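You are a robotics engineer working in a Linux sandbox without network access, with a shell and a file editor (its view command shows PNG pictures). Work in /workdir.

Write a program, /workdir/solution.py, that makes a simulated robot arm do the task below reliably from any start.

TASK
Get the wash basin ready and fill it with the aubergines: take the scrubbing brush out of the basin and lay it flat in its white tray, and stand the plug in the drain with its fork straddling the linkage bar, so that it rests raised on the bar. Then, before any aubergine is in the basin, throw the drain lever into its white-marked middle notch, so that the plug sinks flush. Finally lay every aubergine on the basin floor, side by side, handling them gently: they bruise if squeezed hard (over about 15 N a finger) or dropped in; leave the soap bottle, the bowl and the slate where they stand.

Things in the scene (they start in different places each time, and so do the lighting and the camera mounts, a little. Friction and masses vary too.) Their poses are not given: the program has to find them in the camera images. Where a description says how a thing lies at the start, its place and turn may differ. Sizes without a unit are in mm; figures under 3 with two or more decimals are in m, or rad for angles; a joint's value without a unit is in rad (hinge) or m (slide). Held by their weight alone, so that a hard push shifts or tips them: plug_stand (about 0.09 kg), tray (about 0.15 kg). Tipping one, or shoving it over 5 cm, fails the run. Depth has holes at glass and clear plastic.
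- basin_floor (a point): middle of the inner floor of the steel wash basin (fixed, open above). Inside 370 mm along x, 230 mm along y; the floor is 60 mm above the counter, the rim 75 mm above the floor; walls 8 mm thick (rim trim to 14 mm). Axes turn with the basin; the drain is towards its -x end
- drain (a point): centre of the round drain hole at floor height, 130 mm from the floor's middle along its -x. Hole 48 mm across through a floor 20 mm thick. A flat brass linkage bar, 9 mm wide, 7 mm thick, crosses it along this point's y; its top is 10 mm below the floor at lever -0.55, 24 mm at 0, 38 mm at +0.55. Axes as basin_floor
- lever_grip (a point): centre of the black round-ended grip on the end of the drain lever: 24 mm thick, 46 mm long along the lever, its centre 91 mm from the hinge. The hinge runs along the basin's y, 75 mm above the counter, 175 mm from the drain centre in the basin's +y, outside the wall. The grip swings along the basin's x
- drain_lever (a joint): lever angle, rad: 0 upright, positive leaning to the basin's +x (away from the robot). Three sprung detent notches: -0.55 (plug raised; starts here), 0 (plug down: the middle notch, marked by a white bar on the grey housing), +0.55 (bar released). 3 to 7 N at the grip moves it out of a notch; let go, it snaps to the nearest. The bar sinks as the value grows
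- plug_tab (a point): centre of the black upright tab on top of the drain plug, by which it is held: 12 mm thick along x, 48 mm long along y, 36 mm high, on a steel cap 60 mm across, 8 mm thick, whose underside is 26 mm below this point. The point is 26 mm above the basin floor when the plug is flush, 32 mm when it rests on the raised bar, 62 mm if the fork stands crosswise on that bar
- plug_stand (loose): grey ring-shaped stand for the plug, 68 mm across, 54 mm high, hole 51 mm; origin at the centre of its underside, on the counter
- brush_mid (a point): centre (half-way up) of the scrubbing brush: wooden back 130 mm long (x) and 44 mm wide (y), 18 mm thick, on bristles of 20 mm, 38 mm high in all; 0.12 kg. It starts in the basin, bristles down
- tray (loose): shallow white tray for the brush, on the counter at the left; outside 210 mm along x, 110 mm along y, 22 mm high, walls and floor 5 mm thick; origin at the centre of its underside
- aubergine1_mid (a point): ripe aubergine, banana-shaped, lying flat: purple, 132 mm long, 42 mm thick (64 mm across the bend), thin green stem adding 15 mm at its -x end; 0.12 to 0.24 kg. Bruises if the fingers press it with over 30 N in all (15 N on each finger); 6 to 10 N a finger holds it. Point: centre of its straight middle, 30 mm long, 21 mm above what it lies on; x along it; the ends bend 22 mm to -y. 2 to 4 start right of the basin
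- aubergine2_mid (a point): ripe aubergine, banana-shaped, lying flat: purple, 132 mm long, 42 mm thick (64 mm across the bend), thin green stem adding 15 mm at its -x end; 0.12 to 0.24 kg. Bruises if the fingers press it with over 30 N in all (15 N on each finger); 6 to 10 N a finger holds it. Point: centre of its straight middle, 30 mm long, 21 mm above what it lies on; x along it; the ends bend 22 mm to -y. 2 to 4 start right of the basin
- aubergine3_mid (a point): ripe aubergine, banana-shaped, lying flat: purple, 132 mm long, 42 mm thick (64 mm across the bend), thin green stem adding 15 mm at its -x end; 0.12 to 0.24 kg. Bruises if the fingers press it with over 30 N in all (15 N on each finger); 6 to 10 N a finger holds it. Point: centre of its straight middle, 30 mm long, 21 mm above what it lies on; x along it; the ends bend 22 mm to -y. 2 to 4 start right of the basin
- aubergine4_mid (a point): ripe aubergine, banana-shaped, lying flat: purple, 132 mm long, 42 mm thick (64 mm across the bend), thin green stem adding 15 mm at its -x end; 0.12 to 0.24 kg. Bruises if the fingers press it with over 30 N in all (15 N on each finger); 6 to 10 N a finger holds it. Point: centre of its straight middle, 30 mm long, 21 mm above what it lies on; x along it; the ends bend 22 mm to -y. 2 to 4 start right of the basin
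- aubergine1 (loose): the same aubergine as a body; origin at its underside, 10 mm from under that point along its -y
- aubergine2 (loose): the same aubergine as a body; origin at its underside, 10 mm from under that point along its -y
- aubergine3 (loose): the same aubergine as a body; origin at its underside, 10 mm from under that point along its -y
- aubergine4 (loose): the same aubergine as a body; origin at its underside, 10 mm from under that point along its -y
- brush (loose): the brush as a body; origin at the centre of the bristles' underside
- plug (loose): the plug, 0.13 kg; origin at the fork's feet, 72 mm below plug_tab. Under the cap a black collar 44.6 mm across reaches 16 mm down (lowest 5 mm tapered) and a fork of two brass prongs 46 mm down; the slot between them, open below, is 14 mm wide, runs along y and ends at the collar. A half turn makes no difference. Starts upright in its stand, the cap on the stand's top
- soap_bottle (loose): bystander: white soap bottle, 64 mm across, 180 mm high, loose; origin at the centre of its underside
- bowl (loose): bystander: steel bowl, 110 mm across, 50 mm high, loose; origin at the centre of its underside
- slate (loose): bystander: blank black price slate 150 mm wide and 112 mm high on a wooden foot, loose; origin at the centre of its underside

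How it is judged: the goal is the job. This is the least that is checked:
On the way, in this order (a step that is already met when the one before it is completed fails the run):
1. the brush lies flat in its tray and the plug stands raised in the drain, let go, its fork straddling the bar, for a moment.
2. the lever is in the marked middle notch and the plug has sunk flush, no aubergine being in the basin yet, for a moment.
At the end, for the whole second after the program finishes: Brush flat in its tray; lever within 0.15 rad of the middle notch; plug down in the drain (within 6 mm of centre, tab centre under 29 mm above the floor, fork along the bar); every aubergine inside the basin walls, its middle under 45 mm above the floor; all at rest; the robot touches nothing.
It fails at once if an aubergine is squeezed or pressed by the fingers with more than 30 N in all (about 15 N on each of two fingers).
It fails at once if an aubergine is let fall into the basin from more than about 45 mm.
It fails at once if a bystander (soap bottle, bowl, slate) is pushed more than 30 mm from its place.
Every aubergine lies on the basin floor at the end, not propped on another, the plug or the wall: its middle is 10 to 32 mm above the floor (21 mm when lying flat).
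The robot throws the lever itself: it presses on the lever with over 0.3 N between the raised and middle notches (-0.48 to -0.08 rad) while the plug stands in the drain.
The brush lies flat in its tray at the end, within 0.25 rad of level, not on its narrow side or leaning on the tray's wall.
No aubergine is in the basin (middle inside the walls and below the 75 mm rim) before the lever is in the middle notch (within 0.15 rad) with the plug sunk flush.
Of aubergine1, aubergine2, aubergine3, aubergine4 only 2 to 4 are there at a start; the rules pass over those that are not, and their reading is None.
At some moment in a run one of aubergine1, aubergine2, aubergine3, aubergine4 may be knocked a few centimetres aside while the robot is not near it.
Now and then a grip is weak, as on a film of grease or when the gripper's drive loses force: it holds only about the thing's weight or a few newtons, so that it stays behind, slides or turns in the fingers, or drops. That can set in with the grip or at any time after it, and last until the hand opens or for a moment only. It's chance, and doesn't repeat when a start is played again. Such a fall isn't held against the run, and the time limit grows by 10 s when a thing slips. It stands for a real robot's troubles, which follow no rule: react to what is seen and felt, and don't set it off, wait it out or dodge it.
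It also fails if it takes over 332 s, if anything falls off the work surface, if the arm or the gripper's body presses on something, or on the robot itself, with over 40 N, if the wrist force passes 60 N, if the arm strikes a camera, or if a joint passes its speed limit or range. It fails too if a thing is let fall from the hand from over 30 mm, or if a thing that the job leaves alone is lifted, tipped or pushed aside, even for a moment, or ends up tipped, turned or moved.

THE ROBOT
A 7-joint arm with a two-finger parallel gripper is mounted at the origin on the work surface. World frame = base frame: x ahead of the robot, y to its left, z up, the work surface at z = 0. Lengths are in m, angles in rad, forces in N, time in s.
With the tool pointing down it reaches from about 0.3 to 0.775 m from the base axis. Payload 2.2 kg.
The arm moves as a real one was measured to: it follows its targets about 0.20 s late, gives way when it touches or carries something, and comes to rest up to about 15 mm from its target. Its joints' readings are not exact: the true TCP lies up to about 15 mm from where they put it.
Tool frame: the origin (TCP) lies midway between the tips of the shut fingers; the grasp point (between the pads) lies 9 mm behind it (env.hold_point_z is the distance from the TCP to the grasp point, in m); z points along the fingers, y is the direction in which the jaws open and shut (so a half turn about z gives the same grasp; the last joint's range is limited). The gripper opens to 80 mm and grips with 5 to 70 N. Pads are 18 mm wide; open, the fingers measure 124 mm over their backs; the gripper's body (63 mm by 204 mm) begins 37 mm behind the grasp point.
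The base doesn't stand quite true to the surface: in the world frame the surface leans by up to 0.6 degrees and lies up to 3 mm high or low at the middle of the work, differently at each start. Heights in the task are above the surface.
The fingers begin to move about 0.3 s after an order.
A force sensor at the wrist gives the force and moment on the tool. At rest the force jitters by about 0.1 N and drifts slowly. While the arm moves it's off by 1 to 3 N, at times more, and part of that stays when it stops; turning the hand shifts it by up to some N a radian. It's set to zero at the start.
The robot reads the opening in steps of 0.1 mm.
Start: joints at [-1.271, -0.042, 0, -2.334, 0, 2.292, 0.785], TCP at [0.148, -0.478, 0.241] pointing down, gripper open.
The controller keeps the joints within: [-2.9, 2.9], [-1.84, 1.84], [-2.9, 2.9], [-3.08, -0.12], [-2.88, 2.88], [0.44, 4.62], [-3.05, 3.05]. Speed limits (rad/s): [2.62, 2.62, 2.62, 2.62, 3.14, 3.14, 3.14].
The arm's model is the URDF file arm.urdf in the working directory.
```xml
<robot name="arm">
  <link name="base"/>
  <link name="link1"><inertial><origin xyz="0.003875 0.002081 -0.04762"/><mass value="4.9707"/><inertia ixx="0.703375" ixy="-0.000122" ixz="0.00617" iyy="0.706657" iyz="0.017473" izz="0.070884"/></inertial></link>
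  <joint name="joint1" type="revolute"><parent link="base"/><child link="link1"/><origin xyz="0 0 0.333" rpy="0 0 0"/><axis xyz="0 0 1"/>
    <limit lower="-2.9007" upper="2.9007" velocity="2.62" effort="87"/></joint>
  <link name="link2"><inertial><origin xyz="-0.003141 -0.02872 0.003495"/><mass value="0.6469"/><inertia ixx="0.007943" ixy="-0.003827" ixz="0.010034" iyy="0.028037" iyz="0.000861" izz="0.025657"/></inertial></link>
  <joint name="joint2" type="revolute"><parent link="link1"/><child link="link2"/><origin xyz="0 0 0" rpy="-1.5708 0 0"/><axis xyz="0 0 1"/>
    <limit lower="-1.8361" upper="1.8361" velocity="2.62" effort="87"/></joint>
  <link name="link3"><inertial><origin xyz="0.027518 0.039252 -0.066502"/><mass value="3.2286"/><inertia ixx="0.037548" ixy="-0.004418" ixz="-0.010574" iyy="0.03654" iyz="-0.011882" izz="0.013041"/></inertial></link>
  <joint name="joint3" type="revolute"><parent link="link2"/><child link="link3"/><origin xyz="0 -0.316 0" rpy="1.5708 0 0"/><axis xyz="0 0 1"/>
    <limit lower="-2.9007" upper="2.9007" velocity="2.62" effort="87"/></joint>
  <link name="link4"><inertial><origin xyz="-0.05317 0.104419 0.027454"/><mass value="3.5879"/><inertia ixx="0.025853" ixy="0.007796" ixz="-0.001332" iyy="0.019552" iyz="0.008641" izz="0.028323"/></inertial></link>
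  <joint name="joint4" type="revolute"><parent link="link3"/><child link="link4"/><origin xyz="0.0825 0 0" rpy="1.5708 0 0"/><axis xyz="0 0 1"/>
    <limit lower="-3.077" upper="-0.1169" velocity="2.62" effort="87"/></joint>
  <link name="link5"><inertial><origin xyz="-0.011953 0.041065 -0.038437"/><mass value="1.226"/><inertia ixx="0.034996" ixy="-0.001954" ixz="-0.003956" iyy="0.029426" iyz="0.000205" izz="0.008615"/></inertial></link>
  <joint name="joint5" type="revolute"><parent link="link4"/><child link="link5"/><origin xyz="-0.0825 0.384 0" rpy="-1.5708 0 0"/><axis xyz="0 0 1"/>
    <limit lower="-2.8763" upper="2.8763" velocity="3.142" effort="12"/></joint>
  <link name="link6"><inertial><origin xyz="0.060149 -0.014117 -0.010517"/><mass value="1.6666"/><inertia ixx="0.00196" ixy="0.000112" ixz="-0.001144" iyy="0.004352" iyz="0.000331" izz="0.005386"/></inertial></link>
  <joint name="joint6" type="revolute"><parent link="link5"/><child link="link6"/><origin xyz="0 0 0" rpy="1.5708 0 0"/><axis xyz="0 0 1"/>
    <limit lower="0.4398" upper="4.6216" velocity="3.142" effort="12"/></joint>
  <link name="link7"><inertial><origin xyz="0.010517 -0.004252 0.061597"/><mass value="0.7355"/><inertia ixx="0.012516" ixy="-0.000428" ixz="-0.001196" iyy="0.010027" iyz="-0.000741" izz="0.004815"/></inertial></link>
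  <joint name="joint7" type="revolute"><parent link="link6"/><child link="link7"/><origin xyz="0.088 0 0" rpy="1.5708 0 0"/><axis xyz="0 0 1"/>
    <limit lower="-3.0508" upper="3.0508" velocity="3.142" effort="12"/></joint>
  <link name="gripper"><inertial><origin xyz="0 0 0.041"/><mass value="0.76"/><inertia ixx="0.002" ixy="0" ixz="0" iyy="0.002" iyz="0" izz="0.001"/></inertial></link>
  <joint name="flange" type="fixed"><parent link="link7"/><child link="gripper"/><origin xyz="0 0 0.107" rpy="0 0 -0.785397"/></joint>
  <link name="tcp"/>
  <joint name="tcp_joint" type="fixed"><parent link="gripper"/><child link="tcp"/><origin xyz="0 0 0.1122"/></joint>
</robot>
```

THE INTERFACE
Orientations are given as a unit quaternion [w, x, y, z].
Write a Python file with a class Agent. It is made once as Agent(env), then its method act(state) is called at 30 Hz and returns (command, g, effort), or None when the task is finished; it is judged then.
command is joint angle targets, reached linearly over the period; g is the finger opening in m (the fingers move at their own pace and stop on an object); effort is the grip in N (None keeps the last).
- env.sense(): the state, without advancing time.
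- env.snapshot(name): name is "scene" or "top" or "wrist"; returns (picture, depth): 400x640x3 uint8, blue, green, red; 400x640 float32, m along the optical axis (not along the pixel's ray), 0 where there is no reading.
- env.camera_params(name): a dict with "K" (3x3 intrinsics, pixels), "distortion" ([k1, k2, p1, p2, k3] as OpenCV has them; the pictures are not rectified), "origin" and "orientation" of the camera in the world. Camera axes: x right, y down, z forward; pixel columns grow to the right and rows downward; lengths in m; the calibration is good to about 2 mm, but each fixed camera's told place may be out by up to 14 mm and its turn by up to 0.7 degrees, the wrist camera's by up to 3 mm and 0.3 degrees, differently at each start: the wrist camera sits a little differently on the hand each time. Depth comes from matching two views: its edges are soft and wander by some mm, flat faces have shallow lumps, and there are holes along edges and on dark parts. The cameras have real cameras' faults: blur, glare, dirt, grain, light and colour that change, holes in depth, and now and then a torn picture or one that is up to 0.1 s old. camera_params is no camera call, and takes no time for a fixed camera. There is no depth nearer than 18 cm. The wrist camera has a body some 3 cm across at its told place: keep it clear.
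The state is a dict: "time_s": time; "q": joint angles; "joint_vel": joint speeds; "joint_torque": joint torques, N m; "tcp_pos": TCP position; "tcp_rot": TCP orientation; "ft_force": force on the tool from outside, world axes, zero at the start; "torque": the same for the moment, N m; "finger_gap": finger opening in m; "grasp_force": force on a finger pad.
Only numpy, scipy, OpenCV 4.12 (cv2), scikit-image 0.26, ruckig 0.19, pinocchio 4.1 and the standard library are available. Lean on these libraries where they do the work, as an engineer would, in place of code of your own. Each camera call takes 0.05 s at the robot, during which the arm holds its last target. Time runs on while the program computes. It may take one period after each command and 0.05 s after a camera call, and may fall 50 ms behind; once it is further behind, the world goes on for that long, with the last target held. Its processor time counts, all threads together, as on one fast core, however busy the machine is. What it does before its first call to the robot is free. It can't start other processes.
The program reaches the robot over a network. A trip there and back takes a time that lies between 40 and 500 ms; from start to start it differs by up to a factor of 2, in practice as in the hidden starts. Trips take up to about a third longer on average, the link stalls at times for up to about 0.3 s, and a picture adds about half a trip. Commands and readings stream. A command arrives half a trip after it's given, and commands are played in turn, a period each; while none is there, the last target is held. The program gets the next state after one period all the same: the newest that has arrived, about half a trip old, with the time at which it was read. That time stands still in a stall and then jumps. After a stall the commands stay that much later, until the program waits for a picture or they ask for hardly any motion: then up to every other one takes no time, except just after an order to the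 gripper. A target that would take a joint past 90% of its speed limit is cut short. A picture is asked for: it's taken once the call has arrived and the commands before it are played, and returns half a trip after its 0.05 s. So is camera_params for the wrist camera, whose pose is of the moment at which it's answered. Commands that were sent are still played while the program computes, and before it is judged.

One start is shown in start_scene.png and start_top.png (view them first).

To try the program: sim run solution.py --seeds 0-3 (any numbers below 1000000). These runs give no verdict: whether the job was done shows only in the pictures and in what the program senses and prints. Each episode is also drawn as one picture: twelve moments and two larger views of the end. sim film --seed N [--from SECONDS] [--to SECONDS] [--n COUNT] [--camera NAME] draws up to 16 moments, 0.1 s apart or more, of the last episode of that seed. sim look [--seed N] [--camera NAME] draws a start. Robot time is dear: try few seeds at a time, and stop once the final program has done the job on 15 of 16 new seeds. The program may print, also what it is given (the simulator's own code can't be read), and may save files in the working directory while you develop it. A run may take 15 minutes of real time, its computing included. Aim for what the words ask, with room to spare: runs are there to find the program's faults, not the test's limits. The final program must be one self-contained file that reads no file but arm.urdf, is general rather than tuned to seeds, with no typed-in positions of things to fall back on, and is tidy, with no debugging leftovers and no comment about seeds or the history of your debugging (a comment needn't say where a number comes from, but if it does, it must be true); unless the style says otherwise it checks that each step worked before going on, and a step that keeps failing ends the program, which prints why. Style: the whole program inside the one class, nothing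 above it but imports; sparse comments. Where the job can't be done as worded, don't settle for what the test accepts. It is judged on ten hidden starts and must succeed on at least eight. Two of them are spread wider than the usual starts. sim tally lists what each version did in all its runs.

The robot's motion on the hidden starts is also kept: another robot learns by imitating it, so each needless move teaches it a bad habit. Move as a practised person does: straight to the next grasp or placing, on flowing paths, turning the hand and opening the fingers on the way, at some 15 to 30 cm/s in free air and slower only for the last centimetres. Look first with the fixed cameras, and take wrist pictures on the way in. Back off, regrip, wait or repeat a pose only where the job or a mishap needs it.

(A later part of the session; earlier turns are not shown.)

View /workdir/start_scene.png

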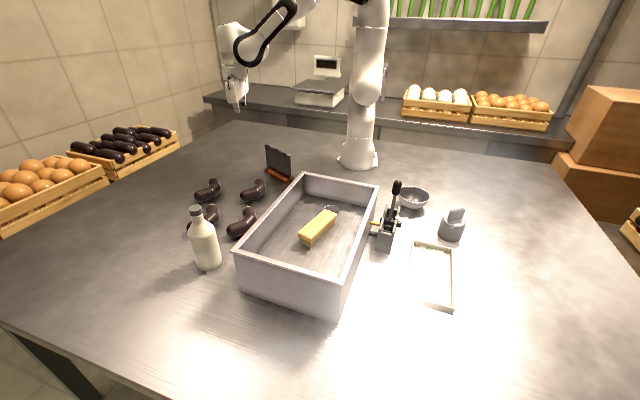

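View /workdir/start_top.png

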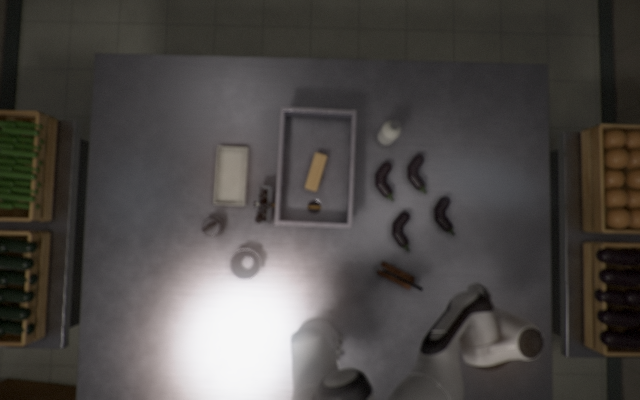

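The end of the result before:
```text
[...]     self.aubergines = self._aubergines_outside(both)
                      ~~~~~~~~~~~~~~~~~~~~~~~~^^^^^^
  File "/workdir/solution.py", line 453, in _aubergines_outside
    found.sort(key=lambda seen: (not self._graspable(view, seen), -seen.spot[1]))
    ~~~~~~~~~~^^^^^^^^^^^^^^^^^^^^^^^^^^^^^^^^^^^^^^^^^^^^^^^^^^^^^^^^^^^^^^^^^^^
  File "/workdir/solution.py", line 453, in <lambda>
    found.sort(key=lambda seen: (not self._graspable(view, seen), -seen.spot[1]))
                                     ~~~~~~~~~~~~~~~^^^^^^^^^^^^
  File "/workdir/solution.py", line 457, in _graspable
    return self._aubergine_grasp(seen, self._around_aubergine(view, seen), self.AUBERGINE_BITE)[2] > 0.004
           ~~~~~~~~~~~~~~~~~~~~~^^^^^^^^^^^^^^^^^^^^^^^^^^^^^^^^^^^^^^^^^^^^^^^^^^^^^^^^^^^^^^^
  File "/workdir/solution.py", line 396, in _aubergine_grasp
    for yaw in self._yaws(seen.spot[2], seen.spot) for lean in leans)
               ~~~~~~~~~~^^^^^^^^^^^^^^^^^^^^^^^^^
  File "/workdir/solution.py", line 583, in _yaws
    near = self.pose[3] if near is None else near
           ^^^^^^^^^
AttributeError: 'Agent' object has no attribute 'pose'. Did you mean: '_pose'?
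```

```bash
cd /workdir && cat solution.py | sed -n 1,520p
```

```bash
cd /workdir && cat solution.py | sed -n 521,1100p
```

```text
import itertools
from collections import deque
from types import SimpleNamespace

import cv2
import numpy as np
import pinocchio as pin
from scipy.optimize import least_squares
from scipy.spatial.transform import Rotation
from scipy.special import expit


class Agent:
    """Brush into its tray, plug into the drain, lever to the middle, aubergines into the basin.

    A hand pose is (x, y, z, yaw, pitch, roll), a thing's spot is (x, y, yaw). Both are in a
    frame that each wrist picture levels on the counter. What the fixed cameras see is kept
    relative to the basin, which the wrist camera locates more exactly.
    """

    class Failure(Exception):
        pass

    DT = 1 / 30
    TRIES = 4
    FAST, NEAR, SLOW = 0.27, 0.17, 0.04
    OPEN = 0.08

    FLOOR, RIM = 0.060, 0.137
    BASIN_HALF = (0.185, 0.115)
    DRAIN_X = -0.130
    HINGE = (-0.130, 0.175, 0.075)
    RADIUS = 0.021
    TAB_RAISED, TAB_FLUSH = 0.050, 0.044

    # Width between the jaws, weight, and how far the load reaches around and below the fingertips.
    BRUSH = SimpleNamespace(width=0.044, weight=1.2, radius=0.07, hang=0.03)
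    PLUG = SimpleNamespace(width=0.012, weight=1.3, radius=0.035, hang=0.08)
    PLUG_BY_ENDS = SimpleNamespace(width=0.048, weight=1.3, radius=0.035, hang=0.08)
    AUBERGINE = SimpleNamespace(width=0.043, weight=1.8, radius=0.085, hang=0.025)

    # How far the fingertips reach below the top of the brush and tab, and the aubergine's middle.
    BRUSH_BITE, TAB_BITE, AUBERGINE_BITE, LEANING_BITE = 0.014, 0.015, 0.010, 0.007
    # Between these x the hand's body fits upright in the basin; the pitch leaves room for a finger.
    LAST_X, UPRIGHT_X, PITCH = -0.073, 0.078, 0.063

    # The arm's impedance and joint friction, estimated from recorded motion.
    JOINT_K = np.diag([40.0, 30, 50, 25, 35, 25, 10])
    JOINT_D = np.diag([4.0, 6, 5, 5, 3, 2, 1])
    HAND_K = np.diag([400.0, 400, 400, 15, 15, 15])
    HAND_D = np.diag([37.0, 37, 37, 2, 2, 2])
    FRICTION = np.array([0.65, 0.85, 0.5, 0.75, 0.4, 0.5, 0.33])

    # Open fingers in the wrist picture, averaged over mountings: middle column, spread, top row.
    FINGER_PIXELS = (307.0, 277.0, 308.0)
    FINGER_RANGE = 0.105

    def __init__(self, env):
        self.env = env
        self.model = pin.buildModelFromUrdf("arm.urdf")
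        self.data = self.model.createData()
        self.tcp_id = self.model.getFrameId("tcp")
        self.hand_id = self.model.getFrameId("gripper")
        self.rays, self.fixed = {}, {}
        self.level = pin.SE3.Identity()
        self.trim = np.zeros(6)
        self.speed = np.zeros(7)
        self.recent = deque(maxlen=16)
        self.opening, self.grip = self.OPEN, 20.0
        self.held = self.lost_at = None
        self.cramped = False
        self.job = self._job()

    def act(self, state):
        self.state = state
        try:
            command = next(self.job)
        except StopIteration:
            print("Done.")
            return None
        except self.Failure as failure:
            print(f"Stopped: {failure}")
            return None
        return command, self.opening, self.grip

    def _job(self):
        self.q = np.array(self.state["q"], float)
        self.pose = self._pose(self._tcp())
        self._survey()
        yield from self._clear_brush()
        yield from self._stand_plug()
        yield from self._throw_lever()
        yield from self._fill_basin()

    def _note(self, text):
        print(f"{self.state['time_s']:5.1f} s: {text}")

    # ---- brush

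    def _clear_brush(self):
        spot = self._from_basin(self.brush)
        for attempt in range(self.TRIES + 2):
            yield from self._travel([*spot[:2], 0.25, self._nearest_yaw(spot[2], spot), 0, 0], self.OPEN)
            view, brush = yield from self._sight(self._sight_brush, spot)
            if self._brush_in_tray(view.points):
                return (yield from self._hover_over_plug(self._from_basin(self.plug)))
            if brush is not None:
                if attempt == 0:
                    self.basin[:2] += brush.spot[:2] - spot[:2]
                if self._support(brush.spot):
                    self._refine_basin(view)
                if (yield from self._move_brush(view, brush)):
                    return
            self._note("the brush is not in its tray yet")
            spot = self._find_brush((yield from self._rescan()).points)
        raise self.Failure("could not lay the brush in its tray")

    def _move_brush(self, view, brush):
        """Ends above the plug, from where the scene camera has the tray in clear view."""
        others = self._obstacles(view, lambda p: self._brush_outline(self._into(brush.spot, p)) < 0.008)
        yaw = self._nearest_yaw(brush.spot[2], brush.spot)
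        # The hand's body barely fits between the walls: lean it, or let the jaws draw the brush over.
        options = itertools.product((0, -0.004, 0.004, -0.008, 0.008), (0, -0.25, 0.25), np.arange(-0.32, 0.33, 0.04))
        options = sorted(options, key=lambda option: np.abs(option) @ [15, 2, 1])
        grasps = (self._reaching(self._out_of(brush.spot, [0, aside, brush.top]), self.BRUSH_BITE, yaw, pitch, roll)
                  for aside, pitch, roll in options)
        grasp, room = self._roomiest(grasps, others, 0.072, 0.006)
        if room < 0.002:
            yield from self._draw_clear(brush.spot, self._brush_outline, [0, 0, brush.top], others)
            return False
        if not (yield from self._pick(grasp, 0.072, 30, self.BRUSH)):
            return False
        tray = self._from_basin(self.tray)
        yaw = self._nearest_yaw(tray[2], tray)
        places = (self._reaching(self._out_of(tray, [0, aside, 0.043]), self.BRUSH_BITE, yaw, grasp[4], roll)
                  for roll in (0, -0.1, 0.1, -0.2, 0.2, -0.3, 0.3) for aside in (0, 0.008, -0.008, 0.016, -0.016))
        place, _ = self._roomiest(places, self._obstacles(), 0.06, 0.008)
        if not (yield from self._set_down(self._route(self._lifted(place, 0.09)), place)):
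            return False
        yield from self._release(0.06)
        yield from self._hover_over_plug(self._from_basin(self.plug))
        yield from self._settle()
        return any(self._brush_in_tray(self._fixed_points(name)) for name in ("scene", "scene", "top"))

    def _brush_in_tray(self, points):
        local = self._into(self._from_basin(self.tray), points)
        inside = local[self._box(local, 0.1, 0.05) < 0]
        back = inside[inside[:, 2] > 0.034]
        if len(back) < 60:
            return False
        slope = np.linalg.lstsq(np.c_[back[:, :2], np.ones(len(back))], back[:, 2], rcond=None)[0]
        return np.ptp(back[:, 0]) > 0.09 and np.median(back[:, 2]) < 0.047 and np.hypot(*slope[:2]) < 0.2

    # ---- plug

    def _hover_over_plug(self, spot):
        grasp, _ = self._plug_grasp(spot, 0.098)
        yield from self._travel([*spot[:2], 0.21, grasp[3], 0, 0], self.OPEN)

    def _plug_grasp(self, spot, top, view=None):
        """By the tab's faces, or by its ends where the hand has no room for that."""
        others = self._obstacles(view, lambda p: np.hypot(*(p[:, :2] - spot[:2]).T) < 0.042)
        yaws = self._yaws(spot[2], spot) + self._yaws(spot[2] + np.pi / 2, spot)
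        grasps = (self._reaching([*spot[:2], top], self.TAB_BITE, yaw, 0, 0) for yaw in yaws)
        return self._roomiest(grasps, others, 0.05, 0.008 if view is None else 0.003)

    def _stand_plug(self):
        view, tab = yield from self._sight(self._sight_tab, self._from_basin(self.plug))
        for _ in range(self.TRIES + 1):
            let_go = tab is not None and (yield from self._move_plug(view, tab))
            if let_go or self.lost_at is not None and self._support(self.lost_at[:3]):
                self.lost_at = None
                view, tab = yield from self._inspect_drain()
            else:
                spot = self._find_plug((yield from self._rescan()).points)
                yield from self._hover_over_plug(spot)
                view, tab = yield from self._sight(self._sight_tab, spot)
            if self._plug_seated(tab, self.TAB_RAISED):
                return
            self._note("the plug is not on the bar yet")
        raise self.Failure("could not stand the plug in the drain")

    def _move_plug(self, view, tab):
        grasp, room = self._plug_grasp(tab.spot, tab.top, view)
        by_ends = abs(np.cos(grasp[3] - tab.spot[2])) < 0.5
        load = self.PLUG_BY_ENDS if by_ends else self.PLUG
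        if room < 0:
            raise self.Failure("no room for the hand around the plug")
        if not (yield from self._pick(grasp, load.width + 0.026, 45, load)):
            return False
        along = self._into(self.held.at[[0, 1, 3]], tab.spot)[0]
        bite = tab.top - self.held.at[2]
        across = 0 if by_ends else np.pi / 2
        for _ in range(2):
            drain = self._drain()
            if not (yield from self._travel([*drain[:2], 0.27, self._nearest_yaw(drain[2] + across, drain), 0, 0])):
                return False
            _, drain = yield from self._sight(self._sight_drain)
            if drain is None:
                raise self.Failure("cannot see the drain")
            yaw = self._nearest_yaw(drain[2] + across, drain)
            seat = self._out_of([*drain[:2], yaw], [-along, 0, self.FLOOR + self.TAB_RAISED - bite])
            if (yield from self._insert(np.array([*seat, yaw, 0, 0]))):
                yield from self._release(load.width + 0.02)
                return True
            if self.held is None:
                return False
            self._note("the plug does not go in")
        yield from self._put_back()
        return False

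    def _insert(self, seat):
        """Straight down; where the fork or collar catches, circle under light pressure until it drops."""
        home = self._lifted(seat, -0.002)
        route = [(self._lifted(seat, 0.11), self.NEAR), (self._lifted(seat, 0.05), 0.12), (home, self.SLOW)]
        for _ in range(3):
            if (yield from self._move(route, touch=6)) == "lost":
                return False
            yield from self._hold(0.1)
            caught = self._measured()[2]
            if caught < seat[2] + 0.003:
                return True
            self._note(f"the plug is caught {1000 * (caught - seat[2]):.0f} mm up")
            centre = np.r_[self.pose[:2], caught - 0.006, seat[3:]]
            spiral = [(centre + radius * np.array([np.cos(angle), np.sin(angle), 0, 0, 0, 0]), self.SLOW)
                      for angle, radius in zip(np.linspace(0, 6 * np.pi, 49), np.linspace(0.006, 0.015, 49))]
            if (yield from self._move(spiral, yielding=True, until_below=caught - 0.003)) != "dropped":
                # This low the fork is over the bar, and the plug may only have slid in the fingers.
                return self.held is not None and caught < seat[2] + 0.013
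            home[:2] = self._measured()[:2]
            route = [(np.r_[home[:2], self.pose[2:]], self.SLOW), (home, self.SLOW)]
        return False

    def _inspect_drain(self):
        yield from self._travel([*self._drain()[:2], 0.22, self.pose[3], 0, 0], self.OPEN)
        return (yield from self._sight(self._sight_tab, self._drain()))

    def _plug_seated(self, tab, height):
        drain = self._drain()
        return (tab is not None and abs(tab.top - self.FLOOR - height) < 0.003
                and np.hypot(*(tab.spot - drain)[:2]) < 0.007 and abs(np.cos(tab.spot[2] - drain[2])) < 0.35)

    def _drain(self):
        return self._from_basin([self.DRAIN_X, 0, 0])

    # ---- lever

    def _throw_lever(self):
        angle = -0.55
        for _ in range(self.TRIES):
            if abs(angle) > 0.27:
                yield from self._push_lever(np.sign(angle))
            else:
                yield from self._press_plug()
            _, tab = yield from self._inspect_drain()
            angle = self._lever_angle()
            if abs(angle) < 0.2 and self._plug_seated(tab, self.TAB_FLUSH):
                return
            self._note(f"the plug is not flush yet; the lever is at {angle:.2f} rad")
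        raise self.Failure("could not sink the plug with the lever in its middle notch")

    def _push_lever(self, side):
        """Push the grip upright with the flank of the shut fingers; the detent does the rest."""
        def at(distance, z):
            spot = self._from_basin([self.HINGE[0] + side * distance, self.HINGE[1], 0])
            return np.array([*spot[:2], z, self._nearest_yaw(spot[2], spot), 0, 0])

        arc = [(at(0.1, 0.15), self.NEAR), (at(0.074, 0.15), 0.055),
               (at(0.048, 0.165), 0.055), (at(0.024, 0.165), 0.07)]
        yield from self._move(self._route(at(0.1, 0.215)) + arc, opening=0)
        yield from self._hold(0.1)

    def _press_plug(self):
        drain = self._drain()
        yaw = self._nearest_yaw(drain[2] + np.pi / 2, drain)
        top = np.array([*drain[:2], self.FLOOR + self.TAB_FLUSH - 0.01, yaw, 0, 0])
        yield from self._move([(self._lifted(top, 0.07), 0.1)] + self._descent(top), opening=0, touch=12)

    def _lever_angle(self):
        for name in ("scene", "scene", "top"):
            arm = self._into(self.basin, self._fixed_points(name)) - self.HINGE
            length = np.hypot(arm[:, 0], arm[:, 2])
            grip = arm[(abs(arm[:, 1]) < 0.02) & (arm[:, 2] > 0.055) & (abs(length - 0.095) < 0.03)]
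            if len(grip) > 8:
                return np.median(np.arctan2(grip[:, 0] - 0.008 * (name == "scene"), grip[:, 2]))
        raise self.Failure("cannot see the lever")

    # ---- aubergines

    def _fill_basin(self):
        waiting, laid = self.aubergines, []
        # Four fit in a row only if the hand leans over the far wall for the first.
        slots = [0.131, 0.064, -0.003, -0.070] if len(waiting) > 3 else [0.070, 0.0, -0.070][:len(waiting)]
        for _ in range(2 * len(slots) + self.TRIES + 2):
            smooth = waiting and (yield from self._move_aubergine(self._from_basin(waiting.pop(0)), slots, laid))
            if smooth and waiting:
                continue
            waiting, laid = yield from self._take_stock(slots, laid)
            if not waiting and len(laid) >= len(slots):
                return
            self._note(f"{len(laid)} of {len(slots)} aubergines are laid, {len(waiting)} found elsewhere")
        raise self.Failure("could not lay every aubergine on the basin floor")

    def _take_stock(self, slots, laid):
        """Which aubergines are still to be moved and which are laid, with room made for the rest."""
        scan = yield from self._rescan()
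        outside = self._aubergines_outside(scan.points)
        if not scan.over_basin:
            if outside and len(outside) + len(laid) == len(slots) and not self._crowded(laid, len(outside)):
                return outside, laid
            scan = yield from self._rescan(self.basin)
        astray, laid = self._judge_row(scan.view, bool(outside))
        if not astray and self._crowded(laid, len(outside)):
            yield from self._close_up_row(scan.view, laid, self._slot(slots, laid[1:]))
            astray, laid = self._judge_row((yield from self._rescan(self.basin)).view, True)
        return astray + outside, laid

    @staticmethod
    def _slot(slots, laid):
        return slots[min(len(laid), len(slots) - 1)]

    def _crowded(self, laid, to_come):
        return to_come > 0 and any(self.cramped or spot[0] < self.LAST_X + self.PITCH * to_come for spot in laid)

    def _close_up_row(self, view, laid, slot):
        """Cradle the back of the nearest aubergine with both fingers and push the row together."""
        self._note("pushing the row together")
        nearest = min(laid, key=lambda spot: spot[0])
        yaw = self._nearest_yaw(self.basin[2], self.basin)

        def at(x):
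            return np.array([*self._out_of(self.basin, [x, 0, self.FLOOR + 0.016]), yaw, 0, 0])

        starts = (at(x) for x in np.arange(nearest[0] - 0.034, -0.15, -0.004))
        start, room = self._roomiest(starts, self._obstacles(view), 0.058, 0.004)
        if room < 0:
            raise self.Failure("no room on the basin floor, and none to push the row together")
        self.opening = 0.058
        if (yield from self._move(self._route(self._lifted(start, 0.11)) + self._descent(start), touch=8)) == "done":
            yield from self._move([(at(slot - 0.016), 0.06)], touch=11, yielding=True)
            yield from self._move([(self._measured() - [0.008, 0, 0, 0, 0, 0], 0.06)], yielding=True)

    def _move_aubergine(self, spot, slots, laid):
        """True if all went as planned; otherwise the caller has to look at what happened."""
        height = max(self._support(spot) + 0.17, self._safe_height(spot[:2]))
        yield from self._travel([*spot[:2], height, self._nearest_yaw(spot[2], spot, spot[2]), 0, 0], self.OPEN)
        view, seen = yield from self._sight(self._sight_aubergine, spot)
        if seen is None:
            return False
        laid[:] = [other for other in laid if np.hypot(*(other - self._to_basin(seen.spot))[:2]) > 0.025]
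        x = self._slot(slots, laid)
        bite = self.LEANING_BITE if x > self.UPRIGHT_X else self.AUBERGINE_BITE
        others = self._around_aubergine(view, seen)
        grasp, opening, room = self._aubergine_grasp(seen, others, bite)
        if room < 0.001:
            back = [0, -0.018, seen.height + self.RADIUS]
            yield from self._draw_clear(seen.spot, self._aubergine_outline, back, others)
            return False
        if not (yield from self._pick(grasp, opening, 10, self.AUBERGINE)):
            return False
        flip = 1 if np.cos(grasp[3] - seen.spot[2]) > 0 else -1
        # From a little short of the slot the camera sees the row past the aubergine in the hand.
        above = self._from_basin([min(x, 0.11), -0.035 * flip, flip * np.pi / 2])
        roll = -0.2 * flip if x > self.UPRIGHT_X else grasp[5]
        if not (yield from self._travel([*above[:2], 0.235, above[2], grasp[4], roll])):
            return False
        view = yield from self._look()
        self._refine_basin(view)
        if not self._row_unchanged(view, laid):
            view, laid[:] = yield from self._find_row(view, laid)
        if self.held is None:
            return False
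        place, spot = self._aubergine_place(view, grasp, bite, flip, slots, laid)
        self.cramped = place is None
        if self.cramped:
            self._note("no room in the basin until the row is put in order")
            yield from self._put_back()
            return False
        if not (yield from self._set_down([(self._lifted(place, 0.1), self.NEAR)], place)):
            return False
        shifted = abs(self.state["finger_gap"] - self.held.gap) > 0.002 or self._measured()[2] > place[2] + 0.008
        rolls = abs(place[5] - grasp[5]) > 0.15
        yield from self._release(self.state["finger_gap"] + (0.013 if rolls else 0.008))
        laid.append(spot)
        return not shifted

    def _around_aubergine(self, view, seen):
        return self._obstacles(view, lambda p: self._aubergine_outline(self._into(seen.spot, p)) < 0.007)

    def _aubergine_grasp(self, seen, others, bite):
        middle = [*seen.spot[:2], seen.height]
        leans = itertools.product(0.12 * np.arange(-3, 4), 0.1 * np.arange(-3, 4))
        leans = sorted(leans, key=lambda lean: np.abs(lean) @ [1, 1.5])
        for opening in (0.066, 0.054):
            grasps = (self._reaching(middle, bite, yaw, *lean)
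                      for yaw in self._yaws(seen.spot[2], seen.spot) for lean in leans)
            grasp, room = self._roomiest(grasps, others, opening, 0.009 if opening > 0.06 else 0.004)
            if room > 0.004:
                break
        return grasp, opening, room

    def _aubergine_place(self, view, grasp, bite, flip, slots, laid):
        """Crosswise, with the ends bending towards the far wall, so that the row nests."""
        others = np.vstack([self._obstacles(view)] + [self._aubergine_shell(self._from_basin(s)) for s in laid])
        others = others[self._box(self._into(self.basin, others), *self.BASIN_HALF) < 0.02]
        best = -np.inf, None, None
        slot = self._slot(slots, laid)
        least = self.LAST_X + self.PITCH * max(len(slots) - len(laid) - 1, 0)
        shifts = itertools.product(slot + 0.003 * np.arange(-50, 50), (0.008, 0.03, -0.014))
        shifts = sorted((shift for shift in shifts if least - 0.004 < shift[0] < max(slot + 0.001, self.UPRIGHT_X)),
                        key=lambda shift: abs(shift[0] - slot) + abs(shift[1] - 0.008))
        for x, y in shifts:
            for roll in ([-0.33 * flip] if x > self.UPRIGHT_X else [grasp[5], 0.0]):
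                # Let go leaning, it rolls flat over its own radius.
                drift = flip * (grasp[5] - roll) * self.RADIUS
                spot = self._from_basin([x - drift, y, np.pi / 2])
                pose = self._reaching([*spot[:2], self.FLOOR + self.RADIUS], bite,
                                      self.basin[2] + flip * np.pi / 2, grasp[4], roll)
                room = self._aubergine_outline(self._into(spot, others)).min()
                room = min(room, self._clearance(pose, others, 0.046))
                if room > best[0]:
                    best = room, pose, np.array([x, y, np.pi / 2])
                if room > 0.001:
                    return best[1:]
        return best[1:] if best[0] > -0.003 else (None, None)

    def _row_unchanged(self, view, laid):
        local = self._into(self.basin, view.points)
        off_plug = np.hypot(local[:, 0] - self.DRAIN_X, local[:, 1]) > 0.035
        local = local[off_plug & (self._box(local, *self.BASIN_HALF) < -0.008)]
        outside = np.ones(len(local))
        for spot in laid:
            outside = np.minimum(outside, self._aubergine_outline(self._into(spot, local)))
        height = local[:, 2] - self.FLOOR
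        return np.sum((height > 0.03) & (outside > 0.007) | (height < 0.004) & (outside < -0.009)) < 80

    def _find_row(self, view, laid):
        """The aubergine in the hand hides part of the floor, so add a view from one side."""
        self._note("the aubergines in the basin have moved")
        x = self._to_basin(self.pose[:3])[0]
        aside = self._from_basin([x - 0.1 if x > 0.02 else x + 0.1, 0, 0])
        yield from self._travel([*aside[:2], *self.pose[2:]])
        points = np.vstack([view.points, (yield from self._look()).points])
        found = [self._to_basin(seen.spot) for seen in self._find_aubergines(points[self._support(points) > 0])]
        return SimpleNamespace(points=points), found if len(found) >= len(laid) else laid

    def _aubergines_outside(self, points):
        """Those to the right of the basin: the ones with room for the hand first, then the nearest."""
        local = self._into(self.basin, points)
        found = self._find_aubergines(points[(self._box(local, *self.BASIN_HALF) > 0.011) & (local[:, 1] < 0)])
        if len(found) > 1:
            view = SimpleNamespace(points=np.vstack([self._aubergine_shell(seen.spot) for seen in found]))
            found.sort(key=lambda seen: (not self._graspable(view, seen), -seen.spot[1]))
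        return [self._to_basin(seen.spot) for seen in found]

    def _graspable(self, view, seen):
        return self._aubergine_grasp(seen, self._around_aubergine(view, seen), self.AUBERGINE_BITE)[2] > 0.004

    def _judge_row(self, view, must_nest):
        """The aubergines in the basin that have to be laid again, and those that may stay."""
        astray, laid = [], []
        for seen in self._find_aubergines(view.points[self._support(view.points) > 0]):
            spot = self._to_basin(seen.spot)
            flat = seen.height < self.FLOOR + self.RADIUS + 0.005 and seen.slope < 0.1
            tidy = (np.sin(spot[2]) if must_nest else abs(np.sin(spot[2]))) > 0.8
            (laid if flat and (tidy or not self._graspable(view, seen)) else astray).append(spot)
        return astray, laid

    # ---- handling

    def _pick(self, grasp, opening, grip, load):
        self.opening, self.grip = opening, grip
        above = self._lifted(grasp, min(0.085, self.pose[2] - grasp[2]))
        if (yield from self._move([(above, self.NEAR)] + self._descent(grasp), touch=8, close=True)) != "done":
            self._note("the hand met something on its way down")
            self.opening = opening
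            return False
        gaps = deque(maxlen=4)
        for step in range(60):
            yield self._servo(self.pose, correct=step < 6)
            gaps.append(self.state["finger_gap"])
            stopped = np.ptp(gaps) < 0.0005 and gaps[-1] < opening - 0.004
            if stopped and (step > 30 or step > 5 and self.state["grasp_force"] > 2):
                break
        if abs(gaps[-1] - load.width) > 0.007:
            self._note(f"the fingers closed to {1000 * gaps[-1]:.0f} mm instead of {1000 * load.width:.0f}")
            yield from self._release(opening)
            return False
        self.held = SimpleNamespace(**vars(load), gap=gaps[-1], at=self._measured(), level=self.level)
        return True

    def _set_down(self, approach, place):
        outcome = yield from self._move(approach + self._descent(self._lifted(place, -0.003)), touch=6)
        if outcome in ("touched", "blocked") and self._measured()[2] > place[2] + 0.022:
            self._note("something is in the way")
            yield from self._put_back()
        return self.held is not None

    def _put_back(self):
        place = self._pose(self.level.inverse() * self.held.level * self._placement(self.held.at), self.held.at[3])
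        far = np.linalg.norm((self.pose - place)[:3]) > 0.03
        approach = self._route(self._lifted(place, 0.1)) if far else []
        if (yield from self._move(approach + self._descent(self._lifted(place, -0.002)), touch=6)) != "lost":
            yield from self._release(self.held.gap + 0.012)

    def _release(self, opening):
        self.opening, self.held = opening, None
        for _ in range(45):
            yield self._servo(self.pose, correct=False)
            if self.state["finger_gap"] > opening - 0.005:
                break

    def _draw_clear(self, spot, outline, top, others):
        """Where the jaws have no room, press lightly on a thing's back and slide it into the open."""
        self._note("no room for the jaws; sliding it clear")
        point = self._out_of(spot, top)

        def room_after(shift):
            if any(outline(self._into(spot, others - share * shift)).min() < -0.002 for share in (0.5, 1)):
                return -1.0
```

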